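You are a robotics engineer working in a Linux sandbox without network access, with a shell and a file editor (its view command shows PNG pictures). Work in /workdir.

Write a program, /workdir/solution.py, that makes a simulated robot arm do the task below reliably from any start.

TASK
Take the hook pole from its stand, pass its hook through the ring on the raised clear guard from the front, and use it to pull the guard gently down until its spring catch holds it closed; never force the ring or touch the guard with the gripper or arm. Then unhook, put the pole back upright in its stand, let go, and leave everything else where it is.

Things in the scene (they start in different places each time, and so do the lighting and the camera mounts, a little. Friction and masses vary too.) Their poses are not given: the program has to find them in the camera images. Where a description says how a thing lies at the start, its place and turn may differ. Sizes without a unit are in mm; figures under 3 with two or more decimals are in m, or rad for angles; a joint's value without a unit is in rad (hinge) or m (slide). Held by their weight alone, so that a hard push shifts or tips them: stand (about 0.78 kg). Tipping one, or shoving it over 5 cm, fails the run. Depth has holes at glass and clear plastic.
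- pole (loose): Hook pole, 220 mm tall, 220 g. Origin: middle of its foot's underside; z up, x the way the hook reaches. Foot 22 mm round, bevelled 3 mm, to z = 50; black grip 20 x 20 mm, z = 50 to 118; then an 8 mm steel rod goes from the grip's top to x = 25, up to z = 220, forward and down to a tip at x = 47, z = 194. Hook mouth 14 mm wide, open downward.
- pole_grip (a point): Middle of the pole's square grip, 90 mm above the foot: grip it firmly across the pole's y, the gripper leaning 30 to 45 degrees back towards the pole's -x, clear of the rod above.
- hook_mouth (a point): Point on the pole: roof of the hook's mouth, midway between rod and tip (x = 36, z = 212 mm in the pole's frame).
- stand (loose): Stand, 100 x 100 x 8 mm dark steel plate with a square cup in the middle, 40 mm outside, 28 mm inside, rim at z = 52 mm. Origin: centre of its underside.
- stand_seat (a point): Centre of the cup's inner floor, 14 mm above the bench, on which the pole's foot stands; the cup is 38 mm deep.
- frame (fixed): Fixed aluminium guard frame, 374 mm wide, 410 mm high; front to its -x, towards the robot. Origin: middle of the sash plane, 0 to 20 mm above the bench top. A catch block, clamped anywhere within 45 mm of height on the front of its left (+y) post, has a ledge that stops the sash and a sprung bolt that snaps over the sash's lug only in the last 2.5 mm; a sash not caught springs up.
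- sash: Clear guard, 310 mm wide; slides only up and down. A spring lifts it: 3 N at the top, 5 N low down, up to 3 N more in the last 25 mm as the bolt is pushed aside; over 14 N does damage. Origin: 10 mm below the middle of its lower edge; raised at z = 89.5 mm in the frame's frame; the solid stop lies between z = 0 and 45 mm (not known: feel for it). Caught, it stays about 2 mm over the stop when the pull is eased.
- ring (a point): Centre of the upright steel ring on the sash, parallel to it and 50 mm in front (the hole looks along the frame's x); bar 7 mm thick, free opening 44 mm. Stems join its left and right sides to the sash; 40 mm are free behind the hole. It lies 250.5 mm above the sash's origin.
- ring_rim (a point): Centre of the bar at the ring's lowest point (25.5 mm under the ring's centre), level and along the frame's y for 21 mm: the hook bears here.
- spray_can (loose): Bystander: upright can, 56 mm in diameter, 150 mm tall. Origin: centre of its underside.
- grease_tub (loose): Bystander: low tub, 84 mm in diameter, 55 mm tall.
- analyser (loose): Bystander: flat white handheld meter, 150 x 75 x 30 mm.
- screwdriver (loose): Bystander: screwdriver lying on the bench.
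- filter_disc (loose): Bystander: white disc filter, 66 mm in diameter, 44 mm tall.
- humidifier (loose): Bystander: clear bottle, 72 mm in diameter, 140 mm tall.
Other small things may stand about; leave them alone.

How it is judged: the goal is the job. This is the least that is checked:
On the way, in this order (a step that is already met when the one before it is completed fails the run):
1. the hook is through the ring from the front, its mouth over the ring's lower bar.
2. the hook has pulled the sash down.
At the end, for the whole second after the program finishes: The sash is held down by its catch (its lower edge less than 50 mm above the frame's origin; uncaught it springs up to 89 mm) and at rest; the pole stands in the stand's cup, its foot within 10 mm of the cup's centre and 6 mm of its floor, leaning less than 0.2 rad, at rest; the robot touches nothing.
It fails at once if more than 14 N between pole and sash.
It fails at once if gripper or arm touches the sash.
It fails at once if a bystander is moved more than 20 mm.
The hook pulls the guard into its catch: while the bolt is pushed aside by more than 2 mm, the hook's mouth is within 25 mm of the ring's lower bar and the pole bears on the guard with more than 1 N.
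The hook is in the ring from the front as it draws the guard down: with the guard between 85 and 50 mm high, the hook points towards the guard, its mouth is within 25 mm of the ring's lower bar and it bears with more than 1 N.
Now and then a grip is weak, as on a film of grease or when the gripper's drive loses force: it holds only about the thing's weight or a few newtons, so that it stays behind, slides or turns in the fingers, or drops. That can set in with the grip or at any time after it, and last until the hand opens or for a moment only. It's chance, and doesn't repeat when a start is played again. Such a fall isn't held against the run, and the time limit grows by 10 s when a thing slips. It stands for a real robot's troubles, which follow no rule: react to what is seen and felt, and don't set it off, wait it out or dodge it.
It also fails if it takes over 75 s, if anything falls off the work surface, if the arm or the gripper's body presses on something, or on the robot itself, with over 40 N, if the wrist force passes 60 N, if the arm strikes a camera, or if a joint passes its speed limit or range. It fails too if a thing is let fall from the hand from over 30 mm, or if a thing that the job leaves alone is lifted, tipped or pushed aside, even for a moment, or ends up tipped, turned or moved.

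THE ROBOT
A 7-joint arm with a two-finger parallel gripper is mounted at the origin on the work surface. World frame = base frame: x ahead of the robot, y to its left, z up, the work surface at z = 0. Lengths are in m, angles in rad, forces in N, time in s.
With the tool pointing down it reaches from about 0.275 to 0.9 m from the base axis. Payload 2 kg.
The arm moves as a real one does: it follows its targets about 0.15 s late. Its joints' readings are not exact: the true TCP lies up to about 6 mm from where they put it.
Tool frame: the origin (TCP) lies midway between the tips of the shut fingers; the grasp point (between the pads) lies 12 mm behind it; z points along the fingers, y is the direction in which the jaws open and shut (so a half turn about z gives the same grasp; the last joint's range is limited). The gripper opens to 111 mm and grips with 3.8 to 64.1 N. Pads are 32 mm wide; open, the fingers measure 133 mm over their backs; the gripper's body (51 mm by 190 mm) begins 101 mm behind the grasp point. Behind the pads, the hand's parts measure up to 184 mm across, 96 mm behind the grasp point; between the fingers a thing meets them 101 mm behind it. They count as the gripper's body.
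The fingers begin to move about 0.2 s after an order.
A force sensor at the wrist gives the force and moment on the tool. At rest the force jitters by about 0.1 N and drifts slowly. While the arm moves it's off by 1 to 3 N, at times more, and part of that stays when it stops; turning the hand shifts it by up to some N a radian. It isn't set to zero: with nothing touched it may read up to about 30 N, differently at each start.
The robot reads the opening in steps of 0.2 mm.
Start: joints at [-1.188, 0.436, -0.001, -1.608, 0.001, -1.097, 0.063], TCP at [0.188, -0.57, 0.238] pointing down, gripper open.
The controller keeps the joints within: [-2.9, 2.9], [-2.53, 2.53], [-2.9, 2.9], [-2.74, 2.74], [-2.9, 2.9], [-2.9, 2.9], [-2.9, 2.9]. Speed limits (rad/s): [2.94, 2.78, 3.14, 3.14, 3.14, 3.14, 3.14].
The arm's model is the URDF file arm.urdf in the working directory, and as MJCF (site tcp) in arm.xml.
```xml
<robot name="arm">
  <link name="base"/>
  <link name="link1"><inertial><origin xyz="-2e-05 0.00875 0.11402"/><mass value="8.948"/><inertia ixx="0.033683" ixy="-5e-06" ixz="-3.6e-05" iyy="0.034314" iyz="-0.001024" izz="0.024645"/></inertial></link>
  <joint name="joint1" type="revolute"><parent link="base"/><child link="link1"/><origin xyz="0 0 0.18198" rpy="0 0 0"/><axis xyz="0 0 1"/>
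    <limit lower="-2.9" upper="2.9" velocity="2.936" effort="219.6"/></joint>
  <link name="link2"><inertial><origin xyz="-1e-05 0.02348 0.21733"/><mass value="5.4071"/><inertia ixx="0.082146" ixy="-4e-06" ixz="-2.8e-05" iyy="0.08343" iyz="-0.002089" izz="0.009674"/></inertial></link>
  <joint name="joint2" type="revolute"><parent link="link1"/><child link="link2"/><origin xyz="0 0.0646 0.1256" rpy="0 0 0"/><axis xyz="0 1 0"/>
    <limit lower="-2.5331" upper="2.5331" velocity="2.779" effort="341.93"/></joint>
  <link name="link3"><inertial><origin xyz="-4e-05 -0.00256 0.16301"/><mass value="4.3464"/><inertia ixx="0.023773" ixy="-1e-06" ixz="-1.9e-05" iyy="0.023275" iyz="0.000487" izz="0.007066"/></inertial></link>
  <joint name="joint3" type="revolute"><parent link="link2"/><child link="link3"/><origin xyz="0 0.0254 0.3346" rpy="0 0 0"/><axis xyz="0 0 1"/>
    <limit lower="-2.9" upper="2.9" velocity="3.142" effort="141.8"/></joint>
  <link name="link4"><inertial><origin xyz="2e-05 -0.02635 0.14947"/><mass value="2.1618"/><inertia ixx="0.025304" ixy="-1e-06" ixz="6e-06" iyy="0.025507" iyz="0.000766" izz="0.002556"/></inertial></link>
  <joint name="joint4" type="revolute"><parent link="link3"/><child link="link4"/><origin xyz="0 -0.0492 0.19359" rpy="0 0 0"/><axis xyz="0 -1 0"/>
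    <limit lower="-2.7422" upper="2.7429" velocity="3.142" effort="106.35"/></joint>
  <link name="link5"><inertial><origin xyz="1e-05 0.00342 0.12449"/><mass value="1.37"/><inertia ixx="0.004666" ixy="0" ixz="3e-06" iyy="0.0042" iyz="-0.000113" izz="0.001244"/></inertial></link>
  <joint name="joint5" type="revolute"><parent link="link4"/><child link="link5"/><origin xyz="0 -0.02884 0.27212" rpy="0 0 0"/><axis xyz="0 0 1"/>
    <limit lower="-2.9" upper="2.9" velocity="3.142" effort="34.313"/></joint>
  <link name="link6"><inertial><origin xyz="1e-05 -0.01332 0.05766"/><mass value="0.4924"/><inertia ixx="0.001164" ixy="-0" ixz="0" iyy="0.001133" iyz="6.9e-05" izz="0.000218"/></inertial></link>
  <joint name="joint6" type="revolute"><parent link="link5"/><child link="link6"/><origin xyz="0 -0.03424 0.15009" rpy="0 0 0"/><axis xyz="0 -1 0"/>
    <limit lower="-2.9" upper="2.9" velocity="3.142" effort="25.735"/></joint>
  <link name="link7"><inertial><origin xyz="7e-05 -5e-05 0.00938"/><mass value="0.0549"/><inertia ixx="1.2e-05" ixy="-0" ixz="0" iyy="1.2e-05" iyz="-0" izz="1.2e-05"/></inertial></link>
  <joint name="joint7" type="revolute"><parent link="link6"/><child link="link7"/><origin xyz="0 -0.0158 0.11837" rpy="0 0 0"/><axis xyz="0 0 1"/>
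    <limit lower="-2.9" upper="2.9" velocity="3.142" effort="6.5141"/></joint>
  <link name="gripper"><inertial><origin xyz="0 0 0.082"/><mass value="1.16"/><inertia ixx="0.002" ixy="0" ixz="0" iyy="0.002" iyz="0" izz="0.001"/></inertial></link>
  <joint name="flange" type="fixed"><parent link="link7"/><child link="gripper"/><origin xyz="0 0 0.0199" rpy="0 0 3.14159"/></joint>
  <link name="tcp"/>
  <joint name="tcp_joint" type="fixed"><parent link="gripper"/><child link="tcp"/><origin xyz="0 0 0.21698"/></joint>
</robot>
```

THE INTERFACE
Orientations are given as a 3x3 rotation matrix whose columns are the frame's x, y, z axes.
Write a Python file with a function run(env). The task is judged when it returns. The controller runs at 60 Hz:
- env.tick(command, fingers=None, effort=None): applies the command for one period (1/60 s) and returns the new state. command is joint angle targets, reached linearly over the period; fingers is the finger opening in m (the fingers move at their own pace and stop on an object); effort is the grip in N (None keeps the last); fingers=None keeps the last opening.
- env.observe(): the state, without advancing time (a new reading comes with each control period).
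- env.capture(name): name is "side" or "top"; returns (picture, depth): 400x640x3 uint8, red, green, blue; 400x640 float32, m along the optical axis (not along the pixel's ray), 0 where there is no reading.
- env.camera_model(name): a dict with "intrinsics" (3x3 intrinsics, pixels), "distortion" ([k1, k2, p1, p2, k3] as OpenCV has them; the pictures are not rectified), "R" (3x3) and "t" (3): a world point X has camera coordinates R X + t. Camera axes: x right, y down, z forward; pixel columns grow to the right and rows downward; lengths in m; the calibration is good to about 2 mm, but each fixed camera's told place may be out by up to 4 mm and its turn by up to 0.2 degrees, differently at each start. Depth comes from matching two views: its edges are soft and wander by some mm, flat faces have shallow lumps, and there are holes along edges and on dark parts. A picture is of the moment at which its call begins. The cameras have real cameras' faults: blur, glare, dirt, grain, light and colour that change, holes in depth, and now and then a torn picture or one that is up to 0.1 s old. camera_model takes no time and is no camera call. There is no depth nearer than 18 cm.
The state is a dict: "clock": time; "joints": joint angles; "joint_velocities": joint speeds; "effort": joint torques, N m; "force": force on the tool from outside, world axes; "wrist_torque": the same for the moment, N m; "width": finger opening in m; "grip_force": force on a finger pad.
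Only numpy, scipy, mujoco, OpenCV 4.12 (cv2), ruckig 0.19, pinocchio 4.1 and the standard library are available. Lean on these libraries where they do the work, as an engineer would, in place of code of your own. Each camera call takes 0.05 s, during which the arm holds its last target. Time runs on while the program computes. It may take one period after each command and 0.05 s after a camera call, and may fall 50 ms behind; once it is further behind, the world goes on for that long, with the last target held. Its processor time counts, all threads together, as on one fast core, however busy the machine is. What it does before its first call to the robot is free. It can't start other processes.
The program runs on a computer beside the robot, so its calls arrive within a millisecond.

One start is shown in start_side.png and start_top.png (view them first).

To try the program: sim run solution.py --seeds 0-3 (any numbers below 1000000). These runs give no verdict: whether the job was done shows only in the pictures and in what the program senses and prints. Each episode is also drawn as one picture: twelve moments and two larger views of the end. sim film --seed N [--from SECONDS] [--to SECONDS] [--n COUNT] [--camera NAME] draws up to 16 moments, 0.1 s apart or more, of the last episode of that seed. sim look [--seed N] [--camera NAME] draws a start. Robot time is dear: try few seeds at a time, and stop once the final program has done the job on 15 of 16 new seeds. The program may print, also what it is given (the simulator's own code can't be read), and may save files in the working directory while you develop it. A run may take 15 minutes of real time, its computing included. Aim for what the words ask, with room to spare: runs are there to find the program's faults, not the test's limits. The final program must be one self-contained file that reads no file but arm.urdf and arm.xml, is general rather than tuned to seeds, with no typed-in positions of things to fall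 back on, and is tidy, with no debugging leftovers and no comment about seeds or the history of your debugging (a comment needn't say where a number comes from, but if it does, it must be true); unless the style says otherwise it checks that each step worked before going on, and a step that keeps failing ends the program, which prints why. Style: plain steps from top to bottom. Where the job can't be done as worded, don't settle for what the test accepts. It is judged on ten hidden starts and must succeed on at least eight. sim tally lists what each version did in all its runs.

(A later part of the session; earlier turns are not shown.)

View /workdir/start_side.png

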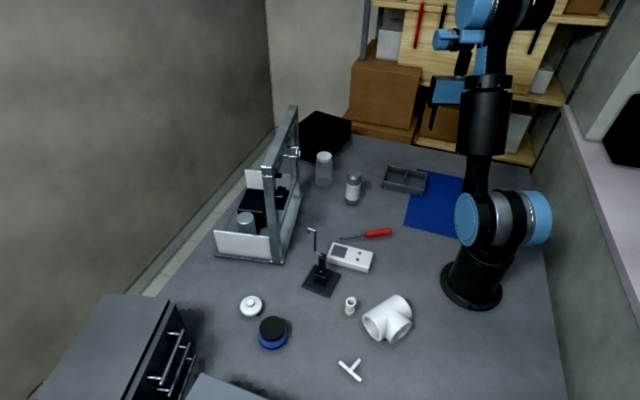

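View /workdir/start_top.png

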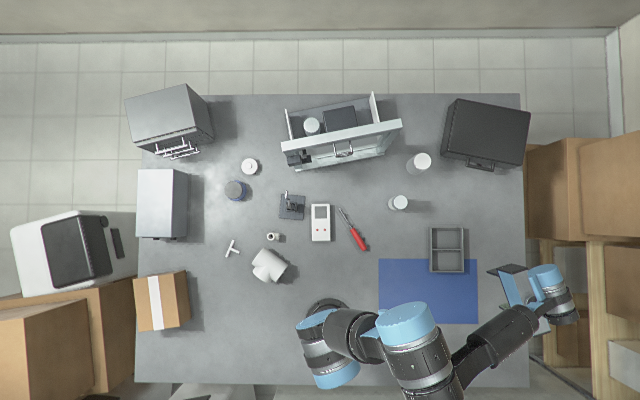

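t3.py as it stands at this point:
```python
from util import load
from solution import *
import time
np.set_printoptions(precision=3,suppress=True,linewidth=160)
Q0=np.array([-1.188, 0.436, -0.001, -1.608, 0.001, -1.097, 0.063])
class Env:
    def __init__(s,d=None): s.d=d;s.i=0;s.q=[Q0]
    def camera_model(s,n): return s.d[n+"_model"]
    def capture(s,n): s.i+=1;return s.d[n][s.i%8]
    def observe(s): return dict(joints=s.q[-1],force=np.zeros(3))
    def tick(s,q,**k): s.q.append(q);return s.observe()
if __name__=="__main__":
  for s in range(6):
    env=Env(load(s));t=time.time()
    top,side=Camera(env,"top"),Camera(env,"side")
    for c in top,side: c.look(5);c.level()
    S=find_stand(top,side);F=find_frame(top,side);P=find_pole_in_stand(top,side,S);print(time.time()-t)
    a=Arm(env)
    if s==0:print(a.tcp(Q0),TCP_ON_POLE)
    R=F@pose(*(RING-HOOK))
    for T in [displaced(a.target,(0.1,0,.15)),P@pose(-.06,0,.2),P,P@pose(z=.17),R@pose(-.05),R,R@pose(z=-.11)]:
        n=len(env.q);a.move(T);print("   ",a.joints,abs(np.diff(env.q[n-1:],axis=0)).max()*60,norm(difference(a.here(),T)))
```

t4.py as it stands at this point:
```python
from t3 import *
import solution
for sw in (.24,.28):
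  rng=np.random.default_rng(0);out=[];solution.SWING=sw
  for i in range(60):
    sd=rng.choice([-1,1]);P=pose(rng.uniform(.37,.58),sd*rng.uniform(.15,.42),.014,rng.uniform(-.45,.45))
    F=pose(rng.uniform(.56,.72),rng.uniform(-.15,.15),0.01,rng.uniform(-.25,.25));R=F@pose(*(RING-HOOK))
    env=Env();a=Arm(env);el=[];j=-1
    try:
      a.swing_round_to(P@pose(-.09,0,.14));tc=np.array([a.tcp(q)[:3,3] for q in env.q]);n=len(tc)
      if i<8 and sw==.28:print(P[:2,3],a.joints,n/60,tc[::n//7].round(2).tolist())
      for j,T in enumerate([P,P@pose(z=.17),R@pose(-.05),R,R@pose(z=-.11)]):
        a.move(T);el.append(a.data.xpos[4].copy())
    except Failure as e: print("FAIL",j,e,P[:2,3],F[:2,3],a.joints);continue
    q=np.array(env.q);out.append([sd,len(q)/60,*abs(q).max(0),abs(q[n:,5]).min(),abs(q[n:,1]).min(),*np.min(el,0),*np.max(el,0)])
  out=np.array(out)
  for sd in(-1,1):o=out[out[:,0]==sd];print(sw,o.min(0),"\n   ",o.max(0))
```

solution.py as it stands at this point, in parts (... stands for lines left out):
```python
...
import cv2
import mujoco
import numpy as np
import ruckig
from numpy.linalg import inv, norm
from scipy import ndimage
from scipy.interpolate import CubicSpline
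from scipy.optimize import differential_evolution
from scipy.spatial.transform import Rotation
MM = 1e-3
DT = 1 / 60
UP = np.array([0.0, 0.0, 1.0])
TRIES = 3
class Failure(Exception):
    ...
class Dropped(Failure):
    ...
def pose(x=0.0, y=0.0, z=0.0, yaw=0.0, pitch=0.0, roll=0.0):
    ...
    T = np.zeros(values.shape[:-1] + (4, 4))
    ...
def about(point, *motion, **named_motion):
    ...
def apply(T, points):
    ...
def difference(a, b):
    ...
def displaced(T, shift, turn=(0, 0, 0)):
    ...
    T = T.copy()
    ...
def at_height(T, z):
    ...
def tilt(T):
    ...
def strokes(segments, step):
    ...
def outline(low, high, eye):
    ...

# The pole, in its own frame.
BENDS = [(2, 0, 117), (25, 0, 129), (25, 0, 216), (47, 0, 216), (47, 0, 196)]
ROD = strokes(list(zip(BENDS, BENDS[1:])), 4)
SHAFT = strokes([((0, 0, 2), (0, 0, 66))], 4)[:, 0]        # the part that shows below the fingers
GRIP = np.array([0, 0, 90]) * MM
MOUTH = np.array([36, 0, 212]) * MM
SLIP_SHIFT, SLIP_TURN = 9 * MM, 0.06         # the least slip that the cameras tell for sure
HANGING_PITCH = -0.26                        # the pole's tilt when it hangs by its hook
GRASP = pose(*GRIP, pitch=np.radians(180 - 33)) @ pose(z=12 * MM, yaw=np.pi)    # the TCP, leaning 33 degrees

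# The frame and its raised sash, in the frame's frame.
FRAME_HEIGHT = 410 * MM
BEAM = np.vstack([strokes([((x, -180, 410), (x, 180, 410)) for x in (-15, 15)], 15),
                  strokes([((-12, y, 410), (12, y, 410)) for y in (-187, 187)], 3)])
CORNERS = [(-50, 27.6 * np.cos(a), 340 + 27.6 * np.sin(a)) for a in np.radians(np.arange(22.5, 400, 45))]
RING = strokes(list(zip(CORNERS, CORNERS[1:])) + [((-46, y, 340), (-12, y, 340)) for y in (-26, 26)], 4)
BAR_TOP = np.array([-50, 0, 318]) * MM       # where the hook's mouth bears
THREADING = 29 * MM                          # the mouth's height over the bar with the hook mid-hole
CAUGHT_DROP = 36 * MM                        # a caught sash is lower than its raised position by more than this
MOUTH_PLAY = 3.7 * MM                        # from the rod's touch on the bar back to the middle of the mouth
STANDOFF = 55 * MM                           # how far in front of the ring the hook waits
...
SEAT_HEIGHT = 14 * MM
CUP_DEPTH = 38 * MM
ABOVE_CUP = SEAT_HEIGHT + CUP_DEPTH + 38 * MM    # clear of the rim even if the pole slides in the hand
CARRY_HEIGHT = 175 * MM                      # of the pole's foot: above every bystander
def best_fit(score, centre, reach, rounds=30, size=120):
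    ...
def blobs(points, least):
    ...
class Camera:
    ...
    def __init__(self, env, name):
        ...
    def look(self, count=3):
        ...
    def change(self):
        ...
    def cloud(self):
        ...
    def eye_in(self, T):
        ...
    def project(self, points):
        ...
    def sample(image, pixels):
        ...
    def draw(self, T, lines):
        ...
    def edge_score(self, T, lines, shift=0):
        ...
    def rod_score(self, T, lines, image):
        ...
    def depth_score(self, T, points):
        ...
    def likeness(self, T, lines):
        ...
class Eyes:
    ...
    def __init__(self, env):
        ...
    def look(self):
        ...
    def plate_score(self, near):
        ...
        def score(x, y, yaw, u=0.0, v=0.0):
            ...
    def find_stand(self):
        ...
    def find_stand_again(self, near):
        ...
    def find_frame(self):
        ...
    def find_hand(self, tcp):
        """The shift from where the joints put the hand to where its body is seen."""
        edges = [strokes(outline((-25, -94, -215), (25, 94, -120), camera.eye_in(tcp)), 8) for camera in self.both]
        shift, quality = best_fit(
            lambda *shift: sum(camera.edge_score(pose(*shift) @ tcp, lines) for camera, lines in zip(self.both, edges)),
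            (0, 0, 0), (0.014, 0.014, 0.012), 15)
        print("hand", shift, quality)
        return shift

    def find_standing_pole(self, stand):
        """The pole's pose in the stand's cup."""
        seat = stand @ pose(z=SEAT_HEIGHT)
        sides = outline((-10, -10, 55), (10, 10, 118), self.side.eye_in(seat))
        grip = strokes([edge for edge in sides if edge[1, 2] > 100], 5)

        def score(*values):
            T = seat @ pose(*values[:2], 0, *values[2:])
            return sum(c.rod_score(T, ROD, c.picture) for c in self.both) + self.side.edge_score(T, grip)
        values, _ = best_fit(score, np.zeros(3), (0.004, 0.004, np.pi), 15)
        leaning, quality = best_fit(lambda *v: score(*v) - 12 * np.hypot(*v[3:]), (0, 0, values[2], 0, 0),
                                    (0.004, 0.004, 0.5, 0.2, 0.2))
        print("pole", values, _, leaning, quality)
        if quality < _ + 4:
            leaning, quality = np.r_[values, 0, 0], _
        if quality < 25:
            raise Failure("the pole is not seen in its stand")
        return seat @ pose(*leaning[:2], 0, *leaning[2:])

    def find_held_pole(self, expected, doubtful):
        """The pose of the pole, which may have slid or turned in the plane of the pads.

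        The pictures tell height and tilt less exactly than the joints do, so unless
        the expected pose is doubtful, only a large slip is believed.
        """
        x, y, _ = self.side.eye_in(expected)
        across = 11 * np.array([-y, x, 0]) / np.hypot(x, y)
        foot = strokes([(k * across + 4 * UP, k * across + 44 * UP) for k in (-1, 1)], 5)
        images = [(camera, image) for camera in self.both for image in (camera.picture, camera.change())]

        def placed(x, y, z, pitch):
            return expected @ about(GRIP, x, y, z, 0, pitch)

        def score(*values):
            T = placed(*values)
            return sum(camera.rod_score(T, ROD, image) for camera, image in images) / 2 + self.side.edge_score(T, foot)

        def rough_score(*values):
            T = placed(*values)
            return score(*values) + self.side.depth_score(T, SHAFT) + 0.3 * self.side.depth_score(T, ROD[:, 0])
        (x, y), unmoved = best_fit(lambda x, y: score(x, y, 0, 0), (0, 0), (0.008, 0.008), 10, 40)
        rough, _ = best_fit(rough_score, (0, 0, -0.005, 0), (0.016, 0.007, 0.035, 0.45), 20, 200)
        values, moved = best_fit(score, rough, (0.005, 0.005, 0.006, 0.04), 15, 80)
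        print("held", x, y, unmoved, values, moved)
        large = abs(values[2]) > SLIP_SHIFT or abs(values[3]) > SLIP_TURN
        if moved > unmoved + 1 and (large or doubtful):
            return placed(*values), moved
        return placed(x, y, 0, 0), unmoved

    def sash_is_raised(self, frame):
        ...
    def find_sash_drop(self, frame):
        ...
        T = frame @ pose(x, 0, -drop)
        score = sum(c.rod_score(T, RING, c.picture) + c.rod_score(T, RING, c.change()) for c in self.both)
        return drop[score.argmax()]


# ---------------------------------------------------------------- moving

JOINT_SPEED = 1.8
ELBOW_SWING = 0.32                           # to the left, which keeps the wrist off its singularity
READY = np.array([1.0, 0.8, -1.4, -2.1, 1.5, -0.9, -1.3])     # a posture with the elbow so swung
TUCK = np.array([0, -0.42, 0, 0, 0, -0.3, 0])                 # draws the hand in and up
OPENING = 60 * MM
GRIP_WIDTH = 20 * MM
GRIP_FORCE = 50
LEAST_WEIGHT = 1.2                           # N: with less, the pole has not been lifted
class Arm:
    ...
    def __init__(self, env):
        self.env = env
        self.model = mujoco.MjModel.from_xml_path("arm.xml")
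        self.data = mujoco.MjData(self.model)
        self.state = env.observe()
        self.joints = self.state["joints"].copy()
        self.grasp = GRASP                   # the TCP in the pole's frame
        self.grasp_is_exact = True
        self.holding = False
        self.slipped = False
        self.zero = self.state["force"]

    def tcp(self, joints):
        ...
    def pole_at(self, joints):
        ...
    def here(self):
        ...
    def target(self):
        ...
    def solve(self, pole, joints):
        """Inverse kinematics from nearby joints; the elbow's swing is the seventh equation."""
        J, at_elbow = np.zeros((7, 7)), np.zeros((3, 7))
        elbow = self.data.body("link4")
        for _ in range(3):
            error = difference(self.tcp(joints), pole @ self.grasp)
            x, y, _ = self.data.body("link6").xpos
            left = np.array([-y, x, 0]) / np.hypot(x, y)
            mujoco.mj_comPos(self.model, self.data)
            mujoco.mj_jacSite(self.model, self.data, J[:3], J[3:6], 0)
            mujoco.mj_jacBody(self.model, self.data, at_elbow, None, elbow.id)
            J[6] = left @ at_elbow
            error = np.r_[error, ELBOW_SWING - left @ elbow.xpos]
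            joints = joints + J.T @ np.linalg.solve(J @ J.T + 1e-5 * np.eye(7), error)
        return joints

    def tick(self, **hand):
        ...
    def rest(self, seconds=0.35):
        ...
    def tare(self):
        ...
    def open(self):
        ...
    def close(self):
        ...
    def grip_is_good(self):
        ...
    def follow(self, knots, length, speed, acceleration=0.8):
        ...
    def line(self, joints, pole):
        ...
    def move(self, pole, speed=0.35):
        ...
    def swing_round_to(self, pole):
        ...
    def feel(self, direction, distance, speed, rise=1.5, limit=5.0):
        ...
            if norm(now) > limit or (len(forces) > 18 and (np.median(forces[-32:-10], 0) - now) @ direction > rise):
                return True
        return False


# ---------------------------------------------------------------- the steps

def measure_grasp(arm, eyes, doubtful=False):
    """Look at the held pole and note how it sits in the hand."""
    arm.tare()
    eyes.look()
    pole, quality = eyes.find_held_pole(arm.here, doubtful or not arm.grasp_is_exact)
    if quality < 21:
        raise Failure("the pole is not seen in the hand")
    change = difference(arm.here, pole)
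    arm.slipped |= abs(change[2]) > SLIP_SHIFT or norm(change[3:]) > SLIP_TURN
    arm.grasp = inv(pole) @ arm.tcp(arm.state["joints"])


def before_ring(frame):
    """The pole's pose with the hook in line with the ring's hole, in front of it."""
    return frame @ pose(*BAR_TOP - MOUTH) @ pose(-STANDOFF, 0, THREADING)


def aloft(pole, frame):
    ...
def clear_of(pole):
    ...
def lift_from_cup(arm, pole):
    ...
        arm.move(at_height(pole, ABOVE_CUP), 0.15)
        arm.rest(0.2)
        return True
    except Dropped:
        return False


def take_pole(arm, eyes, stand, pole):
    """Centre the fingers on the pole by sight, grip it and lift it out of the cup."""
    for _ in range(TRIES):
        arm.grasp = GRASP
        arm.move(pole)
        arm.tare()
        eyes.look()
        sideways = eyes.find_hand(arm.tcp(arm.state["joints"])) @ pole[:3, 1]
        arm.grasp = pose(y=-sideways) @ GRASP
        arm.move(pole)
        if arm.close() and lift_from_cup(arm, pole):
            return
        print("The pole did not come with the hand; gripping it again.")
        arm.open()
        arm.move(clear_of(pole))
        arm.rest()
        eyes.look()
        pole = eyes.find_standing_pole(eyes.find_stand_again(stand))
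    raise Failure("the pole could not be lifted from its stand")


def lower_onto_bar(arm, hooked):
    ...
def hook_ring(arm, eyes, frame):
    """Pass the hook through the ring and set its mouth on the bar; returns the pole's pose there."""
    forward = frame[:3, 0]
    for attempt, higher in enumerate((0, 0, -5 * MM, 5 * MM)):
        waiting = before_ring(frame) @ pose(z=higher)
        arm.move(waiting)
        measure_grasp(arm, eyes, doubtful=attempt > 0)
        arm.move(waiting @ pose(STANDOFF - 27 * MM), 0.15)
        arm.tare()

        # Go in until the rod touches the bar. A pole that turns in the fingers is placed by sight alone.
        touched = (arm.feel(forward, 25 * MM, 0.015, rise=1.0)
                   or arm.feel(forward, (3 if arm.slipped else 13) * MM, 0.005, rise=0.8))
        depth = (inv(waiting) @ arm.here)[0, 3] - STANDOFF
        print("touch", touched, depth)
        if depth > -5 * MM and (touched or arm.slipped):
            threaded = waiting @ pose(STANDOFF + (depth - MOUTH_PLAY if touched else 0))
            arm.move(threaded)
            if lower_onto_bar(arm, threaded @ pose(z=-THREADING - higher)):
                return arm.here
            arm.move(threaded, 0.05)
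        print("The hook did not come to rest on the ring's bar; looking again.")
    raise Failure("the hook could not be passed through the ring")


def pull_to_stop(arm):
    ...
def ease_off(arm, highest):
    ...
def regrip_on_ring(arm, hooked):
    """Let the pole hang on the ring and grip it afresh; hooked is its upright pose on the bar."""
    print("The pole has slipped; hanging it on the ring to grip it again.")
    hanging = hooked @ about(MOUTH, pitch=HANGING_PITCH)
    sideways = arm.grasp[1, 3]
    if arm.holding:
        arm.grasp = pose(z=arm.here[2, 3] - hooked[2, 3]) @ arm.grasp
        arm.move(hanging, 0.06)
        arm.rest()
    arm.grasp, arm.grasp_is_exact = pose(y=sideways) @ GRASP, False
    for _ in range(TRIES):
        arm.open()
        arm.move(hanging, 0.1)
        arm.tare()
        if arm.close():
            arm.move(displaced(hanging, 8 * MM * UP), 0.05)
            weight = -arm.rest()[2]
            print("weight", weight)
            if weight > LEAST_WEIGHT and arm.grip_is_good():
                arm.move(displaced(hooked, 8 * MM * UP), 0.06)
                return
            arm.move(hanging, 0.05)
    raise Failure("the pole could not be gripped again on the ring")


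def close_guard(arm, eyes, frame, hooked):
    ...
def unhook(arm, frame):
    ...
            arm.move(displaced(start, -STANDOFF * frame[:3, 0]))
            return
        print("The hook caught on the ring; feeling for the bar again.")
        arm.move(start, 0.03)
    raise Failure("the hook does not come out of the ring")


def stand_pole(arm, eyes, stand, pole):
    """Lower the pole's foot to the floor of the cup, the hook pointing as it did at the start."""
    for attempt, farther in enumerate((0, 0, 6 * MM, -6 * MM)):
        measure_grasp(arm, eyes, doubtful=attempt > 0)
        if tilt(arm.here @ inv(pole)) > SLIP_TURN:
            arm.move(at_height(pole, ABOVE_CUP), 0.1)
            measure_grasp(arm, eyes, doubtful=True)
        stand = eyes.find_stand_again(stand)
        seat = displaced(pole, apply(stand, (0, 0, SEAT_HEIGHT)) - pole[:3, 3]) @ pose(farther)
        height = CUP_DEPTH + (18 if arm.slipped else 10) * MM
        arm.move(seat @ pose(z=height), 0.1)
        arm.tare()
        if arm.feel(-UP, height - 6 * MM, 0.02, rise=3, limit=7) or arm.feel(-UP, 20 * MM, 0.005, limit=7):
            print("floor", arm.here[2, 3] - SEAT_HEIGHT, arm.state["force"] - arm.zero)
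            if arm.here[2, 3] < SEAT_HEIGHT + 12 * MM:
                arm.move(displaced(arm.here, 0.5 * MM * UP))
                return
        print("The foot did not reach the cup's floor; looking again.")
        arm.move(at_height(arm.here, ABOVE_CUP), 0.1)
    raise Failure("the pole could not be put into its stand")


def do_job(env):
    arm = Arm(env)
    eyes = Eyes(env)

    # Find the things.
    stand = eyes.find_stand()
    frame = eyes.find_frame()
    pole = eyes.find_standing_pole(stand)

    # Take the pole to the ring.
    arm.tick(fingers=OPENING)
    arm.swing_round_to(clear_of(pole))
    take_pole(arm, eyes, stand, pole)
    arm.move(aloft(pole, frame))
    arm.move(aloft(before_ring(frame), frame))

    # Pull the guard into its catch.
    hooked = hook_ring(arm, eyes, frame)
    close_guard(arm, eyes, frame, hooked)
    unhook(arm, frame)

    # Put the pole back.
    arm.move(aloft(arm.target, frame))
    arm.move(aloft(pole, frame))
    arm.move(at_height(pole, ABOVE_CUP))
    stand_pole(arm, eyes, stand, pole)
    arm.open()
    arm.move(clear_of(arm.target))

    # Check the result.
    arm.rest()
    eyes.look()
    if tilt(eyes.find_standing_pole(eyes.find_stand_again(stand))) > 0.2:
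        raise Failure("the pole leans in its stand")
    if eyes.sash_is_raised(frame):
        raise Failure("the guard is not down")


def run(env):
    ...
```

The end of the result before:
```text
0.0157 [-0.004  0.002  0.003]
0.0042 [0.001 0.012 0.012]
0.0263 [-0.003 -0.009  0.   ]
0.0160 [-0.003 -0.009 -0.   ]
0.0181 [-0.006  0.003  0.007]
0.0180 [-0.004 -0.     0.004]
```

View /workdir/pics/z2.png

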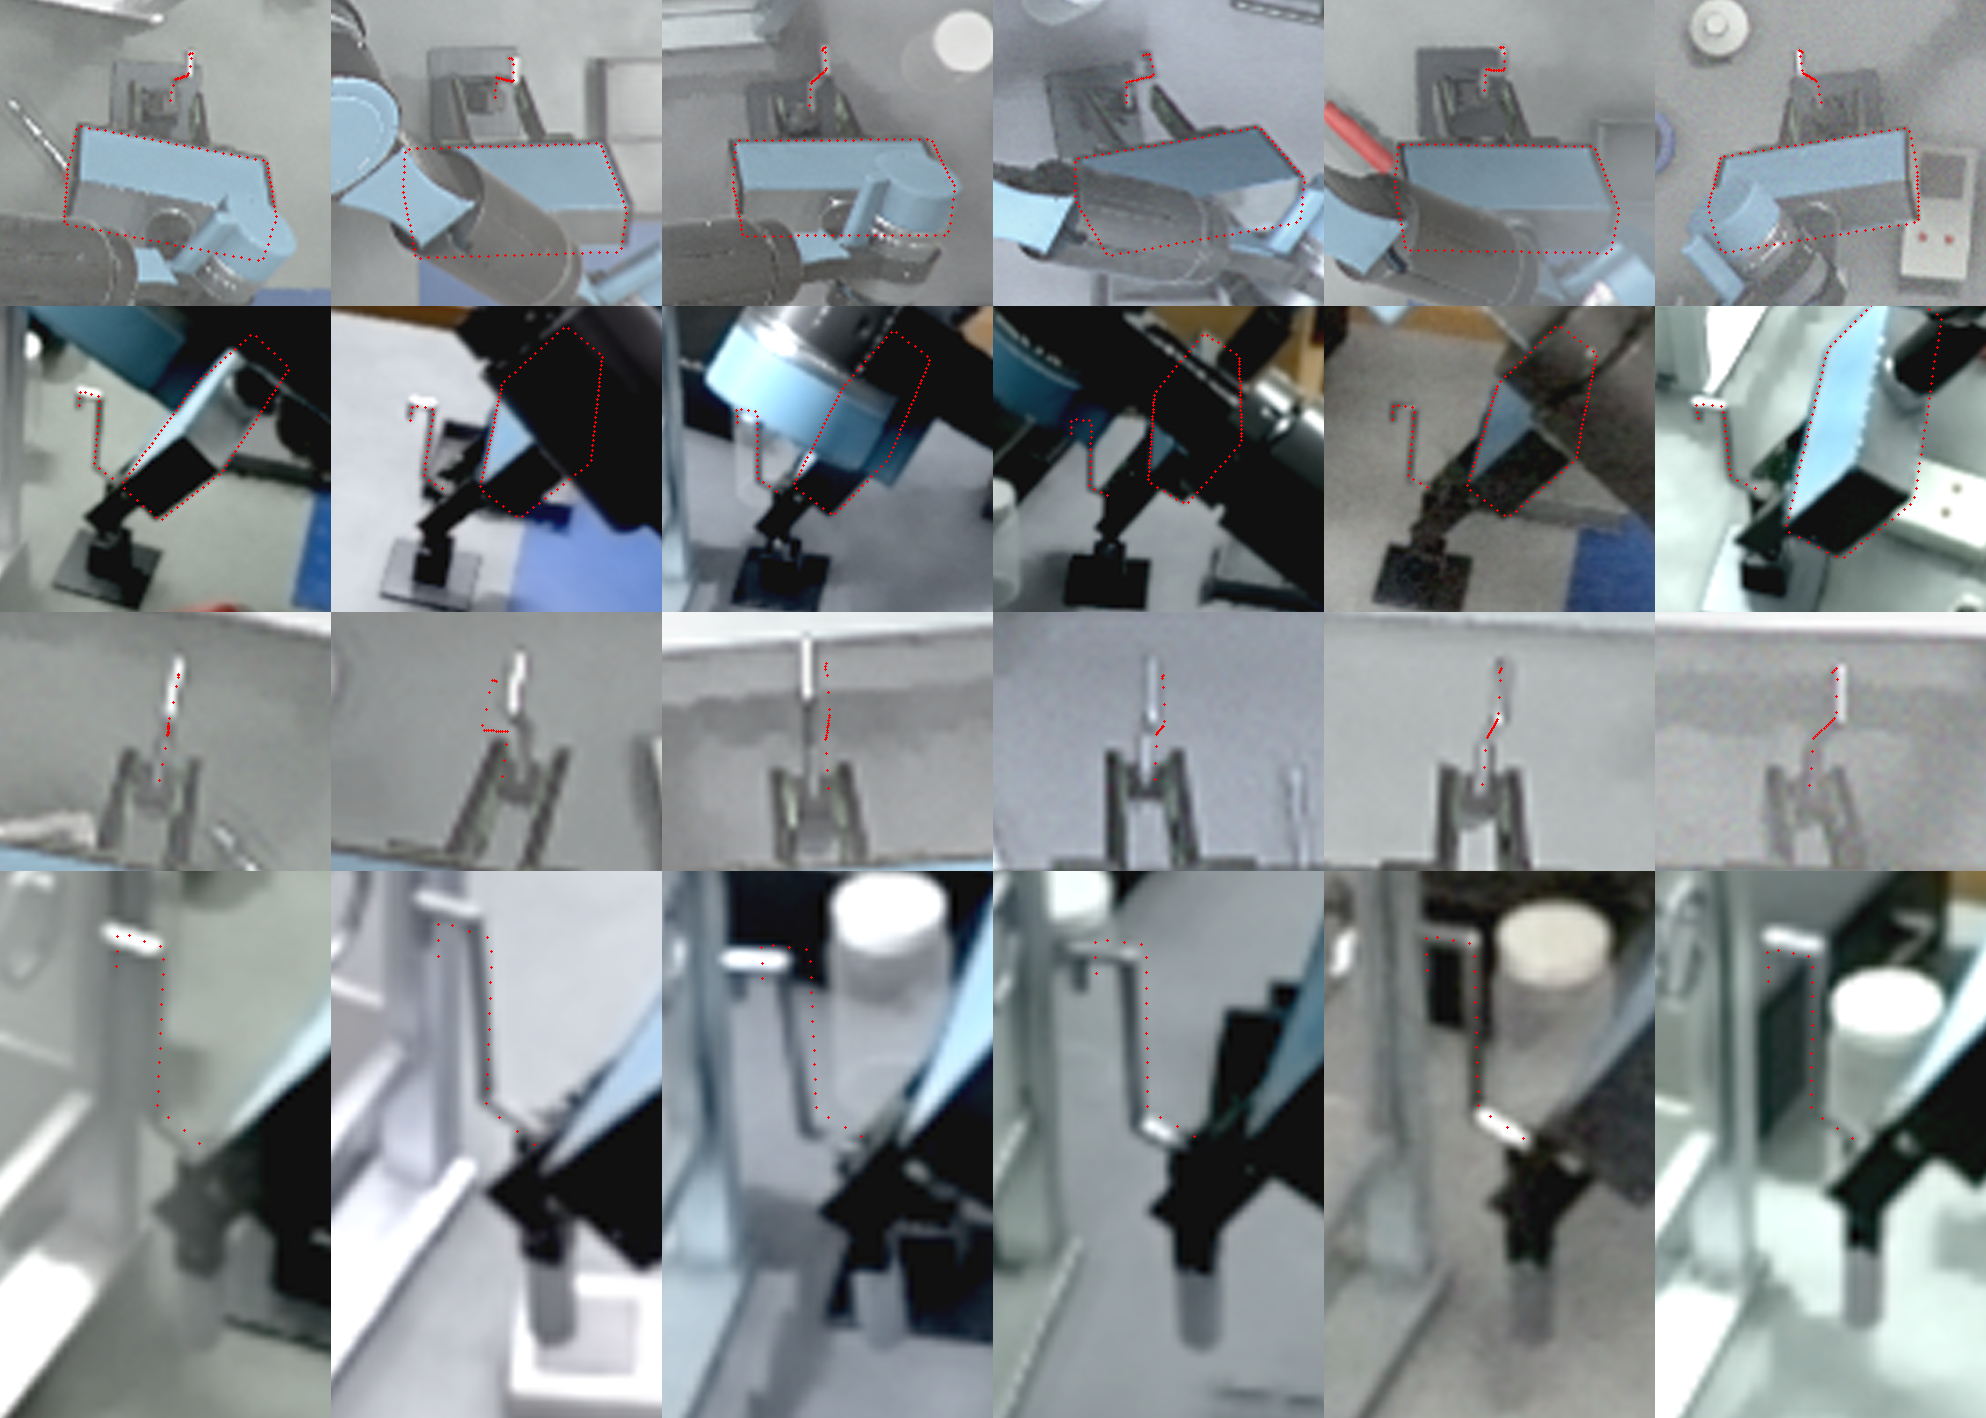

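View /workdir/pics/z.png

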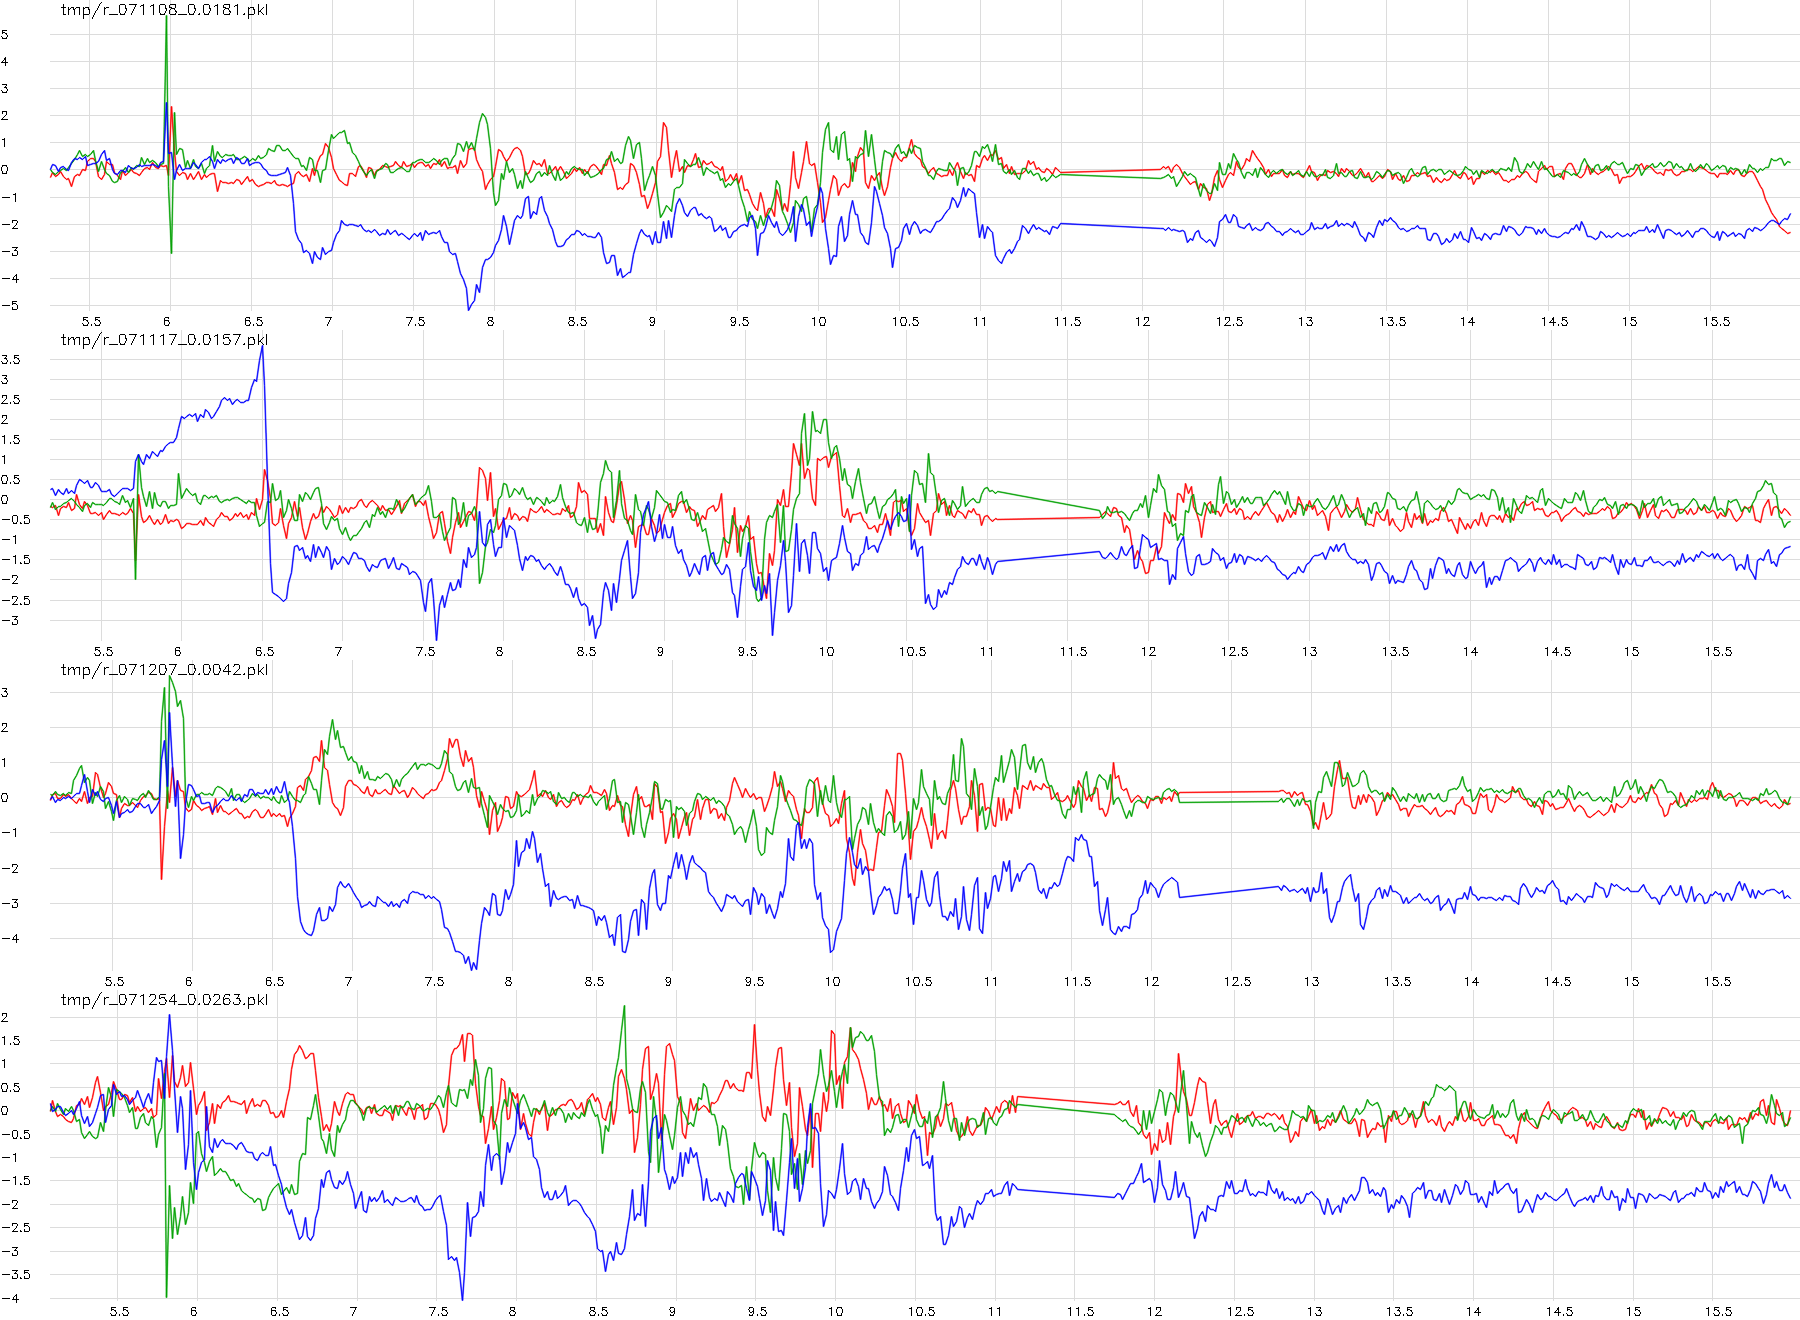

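```bash
cd /workdir; python3 - <<'E'
s=open("solution.py").read()
def rep(a,b):
    global s
    assert a in s,a
    s=s.replace(a,b)
rep("            error = np.r_[error, ELBOW_SWING - left @ elbow.xpos]","            swing = np.interp(left @ pole[:3, 0], *ELBOW_SWING)\n            error = np.r_[error, swing - left @ elbow.xpos]")
rep("ELBOW_SWING = 0.32                           # to the left, which keeps the wrist off its singularity","ELBOW_SWING = (0.0, 0.6), (0.32, 0.08)")
open("solution.py","w").write(s)
E
cat > t4.py <<'E'
from t3 import *
import solution
def segd(p,a,b):
    t=np.clip((p-a)@(b-a)/((b-a)@(b-a)),0,1);return norm(p-a-t[:,None]*(b-a),axis=1).min()
def clear(a,pts):
    a.tcp(a.joints);X=a.data.xpos;ax=a.data.xmat[4].reshape(3,3)[:,1]
    body=np.vstack([np.linspace(X[3],X[4]+ax*.05,10),np.linspace(X[4],X[6],10),np.linspace(X[4],X[4]+ax*.13,4)])
    return [min(segd(body,np.array(eye),p) for p in pts) for eye in((.26,.845,.965),(.42,.01,1.5))]
for sw in (((0,1),(.32,.32)),((0,.6),(.32,.08)),((-.1,.5),(.32,.12)),((-.2,.5),(.32,.12)),((0,.5),(.30,.14)),((-.3,.6),(.32,.12))):
  rng=np.random.default_rng(0);out=[];solution.ELBOW_SWING=sw
  for i in range(80):
    sd=rng.choice([-1,1]);P=pose(rng.uniform(.32,.6),sd*rng.uniform(.18,.42),.014,rng.uniform(-.3,.3))
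    F=pose(rng.uniform(.56,.72),rng.uniform(-.17,.17),0.01,rng.uniform(-.22,.22));R=before_ring(F)
    env=Env();a=Arm(env);j=-1
    try:
      a.swing_round_to(clear_of(P));n=len(env.q);a.move(P);c=clear(a,apply(P,[MOUTH,[-.08,.095,.2],[-.08,-.095,.2]]))
      for j,T in enumerate([at_height(P,ABOVE_CUP),aloft(P,F),aloft(R,F),R]):a.move(T)
      c+=clear(a,apply(R,[MOUTH,GRIP]));a.move(R@pose(.055));m=len(env.q);a.move(R@pose(.055,0,-.12))
    except Failure as e: print("FAIL",j,e,P[:2,3],F[:2,3],a.joints);continue
    q=np.array(env.q);out.append([sd,len(q)/60,*abs(q).max(0),abs(q[n:,5]).min(),abs(q[m:,5]).min(),abs(q[n:,1]).min(),abs(np.diff(q,axis=0)).max()*60,*c])
  out=np.array(out);print(sw)
  for sd in(-1,1):o=out[out[:,0]==sd];print("  t",o[:,1].max().round(1),"max",o[:,2:9].max(0),"q6,q6pull,q2",o[:,9:12].min(0),"v",o[:,12].max().round(2),"clear",o[:,13:].min(0),np.median(o[:,13:],0))
E
OMP_NUM_THREADS=1 python3 t4.py
```

```text
((0, 1), (0.32, 0.32))
  t 9.0 max [1.65  1.194 1.689 2.34  1.919 1.794 2.62 ] q6,q6pull,q2 [0.425 0.425 0.706] v 1.8 clear [0.003 0.005 0.039 0.138] [0.033 0.027 0.2   0.156]
  t 9.7 max [2.447 1.183 1.581 2.264 1.957 1.298 1.901] q6,q6pull,q2 [0.251 0.408 0.715] v 1.8 clear [0.037 0.085 0.049 0.144] [0.087 0.111 0.193 0.162]
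((0, 0.6), (0.32, 0.08))
  t 10.0 max [1.65  1.003 1.671 2.429 1.908 1.442 2.507] q6,q6pull,q2 [0.425 0.425 0.17 ] v 2.09 clear [0.106 0.019 0.185 0.138] [0.141 0.086 0.224 0.157]
  t 10.0 max [2.447 1.183 1.58  2.264 1.957 1.298 1.986] q6,q6pull,q2 [0.251 0.408 0.259] v 1.8 clear [0.037 0.085 0.158 0.145] [0.087 0.111 0.222 0.162]
((-0.1, 0.5), (0.32, 0.12))
  t 9.3 max [1.65  1.003 1.638 2.399 1.908 1.479 2.527] q6,q6pull,q2 [0.425 0.425 0.268] v 1.95 clear [0.106 0.02  0.185 0.138] [0.142 0.084 0.224 0.157]
  t 10.0 max [2.447 1.183 1.577 2.264 1.957 1.298 1.989] q6,q6pull,q2 [0.251 0.408 0.313] v 1.83 clear [0.037 0.085 0.171 0.145] [0.087 0.111 0.224 0.162]
((-0.2, 0.5), (0.32, 0.12))
  t 9.3 max [1.65  1.003 1.638 2.399 1.904 1.479 2.527] q6,q6pull,q2 [0.425 0.425 0.268] v 1.94 clear [0.106 0.02  0.185 0.138] [0.142 0.084 0.224 0.157]
  t 9.9 max [2.447 1.183 1.577 2.264 1.957 1.298 1.992] q6,q6pull,q2 [0.251 0.408 0.313] v 1.82 clear [0.037 0.085 0.171 0.146] [0.087 0.111 0.224 0.162]
((0, 0.5), (0.3, 0.14))
  t 9.1 max [1.662 0.944 1.629 2.387 1.904 1.499 2.536] q6,q6pull,q2 [0.353 0.353 0.312] v 1.91 clear [0.106 0.005 0.186 0.138] [0.14  0.083 0.224 0.157]
  t 9.9 max [2.464 1.114 1.55  2.266 1.963 1.291 1.98 ] q6,q6pull,q2 [0.181 0.335 0.358] v 1.83 clear [0.038 0.085 0.171 0.145] [0.089 0.111 0.224 0.162]
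((-0.3, 0.6), (0.32, 0.12))
  t 9.3 max [1.65  1.003 1.638 2.399 1.902 1.479 2.527] q6,q6pull,q2 [0.425 0.425 0.269] v 1.9 clear [0.106 0.02  0.185 0.138] [0.142 0.084 0.224 0.157]
  t 9.7 max [2.447 1.183 1.577 2.266 1.961 1.298 1.984] q6,q6pull,q2 [0.251 0.408 0.343] v 1.81 clear [0.037 0.085 0.171 0.146] [0.087 0.111 0.224 0.162]
```

```bash
cd /workdir; python3 - <<'E'
s=open("solution.py").read()
def rep(a,b):
    global s
    assert a in s,a
    s=s.replace(a,b)
def between(a,b,new):
    global s
    i=s.index(a);j=s.index(b,i);s=s[:i]+new+s[j:]
rep("ELBOW_SWING = (0.0, 0.6), (0.32, 0.08)\n","")
rep("JOINT_SPEED = 1.8\n","""# The elbow is swung out to the left, which keeps the wrist off its singularity. As the hook points
# more to the left of the arm's plane (first pair: sine), less is needed (second pair: m), and
# more would hide the hand from the cameras.
ELBOW_SWING = (-0.1, 0.5), (0.32, 0.12)
JOINT_SPEED = 1.8
""")
between("        shift, quality = best_fit(\n            lambda *shift","    def find_standing_pole",'''
        def score(x, y, z):
            fit = sum(camera.edge_score(pose(x, y, z) @ tcp, lines) for camera, lines in zip(self.both, edges))
            return fit - (x ** 2 + y ** 2 + z ** 2) / (5 * MM) ** 2          # large shifts are unlikely
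        shift, quality = best_fit(score, (0, 0, 0), (0.012, 0.012, 0.008), 15)
        print("hand", shift, quality)
        return shift

''')
between("def measure_grasp","def before_ring",'''def measure_grasp(arm, eyes, doubtful=False):
    """Look at the held pole and note how it sits in the hand."""
    arm.tare()
    eyes.look()
    pole = eyes.find_held_pole(arm.here, doubtful or arm.shifted)
    change = difference(arm.here, pole)
    slide, turn = abs(change[2]), norm(change[3:])
    arm.shifted |= slide > LEAST_SLIDE or turn > LEAST_TURN
    arm.slipped |= slide > LEAST_SLIDE or turn > 0.15        # a smaller tilt comes from leaning in the cup
    arm.grasp = inv(pole) @ arm.tcp(arm.state["joints"])


''')
rep('''        if moved > unmoved + 1 and (large or doubtful):
            return placed(*values), moved
        return placed(x, y, 0, 0), unmoved''','''        if max(moved, unmoved) < 21:
            raise Failure("the pole is not seen in the hand")
        return placed(*values) if moved > unmoved + 1 and (large or doubtful) else placed(x, y, 0, 0)''')
s=s.replace("SLIP_SHIFT","LEAST_SLIDE").replace("SLIP_TURN","LEAST_TURN")
rep("        self.grasp_is_exact = True\n","")
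rep("        self.slipped = False\n","        self.shifted = False                 # the pole no longer sits in the hand as it was picked up\n        self.slipped = False                 # the pole has moved in the present grip\n")
rep("arm.grasp, arm.grasp_is_exact = pose(y=sideways) @ GRASP, False","arm.grasp, arm.shifted = pose(y=sideways) @ GRASP, True")
rep('''            arm.move(threaded, 0.05)
''','''            arm.move(threaded, 0.05)
        arm.slipped |= not touched
''')
rep("if arm.close() and lift_from_cup(arm, pole):\n            return","if arm.close() and lift_from_cup(arm, pole):\n            return pole, arm.grasp")
rep('grip it and lift it out of the cup."""','grip it and lift it out; returns its pose and the grasp."""')
between("def stand_pole","def do_job",'''def lower_into_cup(arm, seat):
    """Lower the foot from above the rim, giving way where its bevel meets it; True on the cup's floor."""
    arm.move(seat @ pose(z=CUP_DEPTH + (18 if arm.shifted else 8) * MM), 0.1)
    arm.tare()
    for _ in range(TRIES):
        if not arm.feel(-UP, arm.target[2, 3] - SEAT_HEIGHT - 6 * MM, 0.02, rise=2, limit=7):
            break
        force = arm.state["force"] - arm.zero
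        print("rim", arm.here[2, 3] - SEAT_HEIGHT, force)
        if arm.here[2, 3] < SEAT_HEIGHT + 12 * MM:
            return True
        if norm(force[:2]) < 0.45 * force[2]:
            return False
        arm.move(displaced(arm.here, 2.5 * MM * (UP + force * (1, 1, 0) / norm(force[:2]))))
    met = arm.feel(-UP, 24 * MM, 0.006, limit=7)
    print("floor", met, arm.here[2, 3] - SEAT_HEIGHT, arm.state["force"] - arm.zero)
    return met and arm.here[2, 3] < SEAT_HEIGHT + 12 * MM


def stand_pole(arm, eyes, stand, pole, first_grasp):
    """Stand the pole in the cup: the way it came out if it has not moved in the hand, else by sight."""
    for farther in (0, 0, 6 * MM, -6 * MM):
        measure_grasp(arm, eyes)
        if tilt(arm.here) > LEAST_TURN:
            arm.move(at_height(pole, ABOVE_CUP), 0.1)
            measure_grasp(arm, eyes)
        if arm.shifted:
            stand = eyes.find_stand_again(stand)
            seat = displaced(pole, apply(stand, (0, 0, SEAT_HEIGHT)) - pole[:3, 3]) @ pose(farther)
        else:
            arm.grasp, seat = first_grasp, pole
        if lower_into_cup(arm, seat):
            arm.move(displaced(arm.here, 0.5 * MM * UP))
            return
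        print("The foot did not reach the cup's floor; looking again.")
        arm.shifted = True
        arm.move(at_height(arm.here, ABOVE_CUP), 0.1)
    raise Failure("the pole could not be put into its stand")


''')
rep("    take_pole(arm, eyes, stand, pole)\n","    pole, first_grasp = take_pole(arm, eyes, stand, pole)\n")
rep("stand_pole(arm, eyes, stand, pole)\n","stand_pole(arm, eyes, stand, pole, first_grasp)\n")
open("solution.py","w").write(s)
E
mv data/r_* old/; cat solution.py wrap.py > dev.py; for s in 19-20 22-22 25-25; do sim run dev.py --seeds $s; done | grep -v -e drawn -e printed
```

```text
seed 19: ran (46.19 s, 2.17 s of it while the program computed)
  peaks (forces smoothed over 0.04 s; joint_speed as a share of its limit): {'wrist_N': 8.24, 'joint_speed': 0.61}
      1.0 stand [0.3555, -0.2599] -0.1653 -0.492 50.5402
      1.1 frame 0.5704 0.1404 0.0057 0.0017 -0.1729 100.4246
      1.2 pole [-0.001, -0.0008, 0.0162] 39.6039 [0.0018, -0.0038, 0.3223, -0.0173, 0.0458] 40.8739
      5.2 hand [0.0005, -0.0025, 0.0018] 62.2599
      6.4 width 0.0197
      7.3 weight 2.8376 49.7255
     13.0 held -0.0014 0.0069 40.6444 [-0.002, 0.0074, -0.0051, 0.0136] 42.5907
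     16.9 touch True 0.0039
     19.7 bar True 0.0007
     22.7 bolt 0.0417
     27.5 stop True 0.0284
     27.9 eased 0.004
     37.4 held 0.0012 -0.001 32.6714 [0.0016, -0.0012, 0.0026, -0.0088] 35.0826
     41.5 floor True -0.0005 [-0.3356, 0.2309, 4.9096]
     44.2 stand moved 0.0001 0.0013 0.003 50.6822
     44.4 pole [0.0003, -0.0031, 0.0191] 40.9196 [0.0029, -0.0008, 0.1127, -0.0209, 0.0222] 42.1499
     44.4 ring likeness 0.0142
     44.4 Done: the guard is closed and the pole is back in its stand.
    log 071544_0.0042
seed 20: ran (60.21 s, 2.59 s of it while the program computed)
  peaks (forces smoothed over 0.04 s; joint_speed as a share of its limit): {'wrist_N': 8.44, 'joint_speed': 0.59}
      0.9 stand [0.517, -0.407] -1.2594 -0.1568 54.2453
      1.0 frame 0.6166 -0.0219 -0.0013 0.0009 0.0083 89.2117
      1.1 pole [-0.0, 0.0031, 0.0177] 42.2066 [-0.0004, 0.0039, 0.0559, 0.0007, 0.0088] 42.2733
      5.1 hand [-0.0024, -0.0069, 0.0037] 61.7349
      6.4 width 0.0197
      7.3 weight 2.5884 49.7504
     12.6 held 0.0029 0.0045 38.019 [0.0021, 0.002, -0.0099, 0.0211] 40.5179
     15.7 touch False 0.0001
     16.6 bar True 0.0274
     16.9 The hook did not come to rest on the ring's bar; looking again.
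     18.5 held 0.0001 -0.0001 38.4908 [-0.0016, 0.0021, 0.0104, -0.0007] 40.9796
     21.7 touch False 0.0003
     24.3 bar True 0.0023
     24.6 eased 0.0019
     25.9 ring likeness 0.8306
     25.9 The pole has slipped; hanging it on the ring to grip it again.
     29.7 width 0.0197
     30.4 weight 2.804
     32.9 bar True -0.0005
     37.2 bolt 0.0614
     41.8 stop True 0.0281
     42.3 eased 0.0047
     51.0 held -0.0054 -0.0016 29.4824 [-0.0046, -0.0036, -0.0067, -0.0059] 29.6826
     51.0 stand moved 0.0014 0.0002 0.0067 52.8855
     55.4 floor True 0.0006 [-2.2353, -0.1706, 4.1072]
     58.1 stand moved 0.0017 -0.0002 0.0044 55.6933
     58.2 pole [0.0022, 0.004, -0.0325] 41.0556 [0.0015, -0.0013, 0.177, 0.0011, 0.0219] 40.0773
     58.2 ring likeness -0.0493
     58.2 Done: the guard is closed and the pole is back in its stand.
    log 071555_0.0160
2 run
seed 22: ran (44.63 s, 2.08 s of it while the program computed)
  peaks (forces smoothed over 0.04 s; joint_speed as a share of its limit): {'wrist_N': 6.96, 'joint_speed': 0.49}
      0.9 stand [0.5886, -0.2222] 0.3337 0.319 53.9818
      1.0 frame 0.6969 -0.02 -0.0031 -0.0001 0.0615 83.7336
      1.2 pole [0.0022, 0.0023, -0.0975] 41.778 [0.0006, 0.0039, -0.006, 0.0103, 0.0255] 41.9431
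      5.1 hand [-0.002, -0.0036, 0.0037] 66.8794
      6.3 width 0.02
      7.3 weight 1.8219 49.5236
     11.7 held 0.0008 0.0046 36.0545 [-0.001, 0.0018, -0.0041, 0.0415] 40.1349
     15.3 touch True 0.0026
     17.9 bar True 0.003
     22.0 bolt 0.0571
     26.8 stop True 0.0282
     27.2 eased 0.0056
     35.9 held -0.0008 -0.0018 33.3479 [-0.0028, -0.003, -0.0022, 0.0445] 36.4442
     40.0 floor True 0.0001 [-1.0419, 0.3122, 3.3916]
     42.6 stand moved -0.0004 -0.0006 0.0148 54.3906
     42.8 pole [0.0018, 0.004, -0.1778] 42.7064 [0.0011, 0.004, -0.1522, 0.0048, 0.0049] 42.7923
     42.8 ring likeness 0.0467
     42.8 Done: the guard is closed and the pole is back in its stand.
    log 071637_0.0263
1 run
seed 25: ran (28.92 s, 1.52 s of it while the program computed)
  peaks (forces smoothed over 0.04 s; joint_speed as a share of its limit): {'wrist_N': 7.78, 'joint_speed': 0.62}
      1.0 stand [0.5312, 0.2156] -0.9061 0.7277 62.3378
      1.1 frame 0.6705 -0.1591 0.0044 -0.0001 -0.0512 87.8659
      1.3 pole [0.0031, -0.0026, 0.0378] 45.2375 [0.0022, 0.0008, 0.0963, 0.0031, 0.027] 45.6165
      5.4 hand [-0.0046, -0.0001, 0.0025] 78.6501
      6.5 width 0.0197
      7.4 weight 1.7471 49.7455
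     12.3 held -0.0003 -0.0079 28.8804 [-0.0032, -0.0011, 0.0093, 0.0231] 33.6365
     15.5 touch False 0.0003
     17.7 bar True 0.0067
     18.0 eased 0.0016
     19.3 ring likeness 0.9236
     19.3 The pole has slipped; hanging it on the ring to grip it again.
     23.3 width 0.0197
     24.0 weight 1.813
     27.2 bar False -0.0095
     27.2 Stopped: the hook has left the ring.
    log 071708_0.0180
1 run
```

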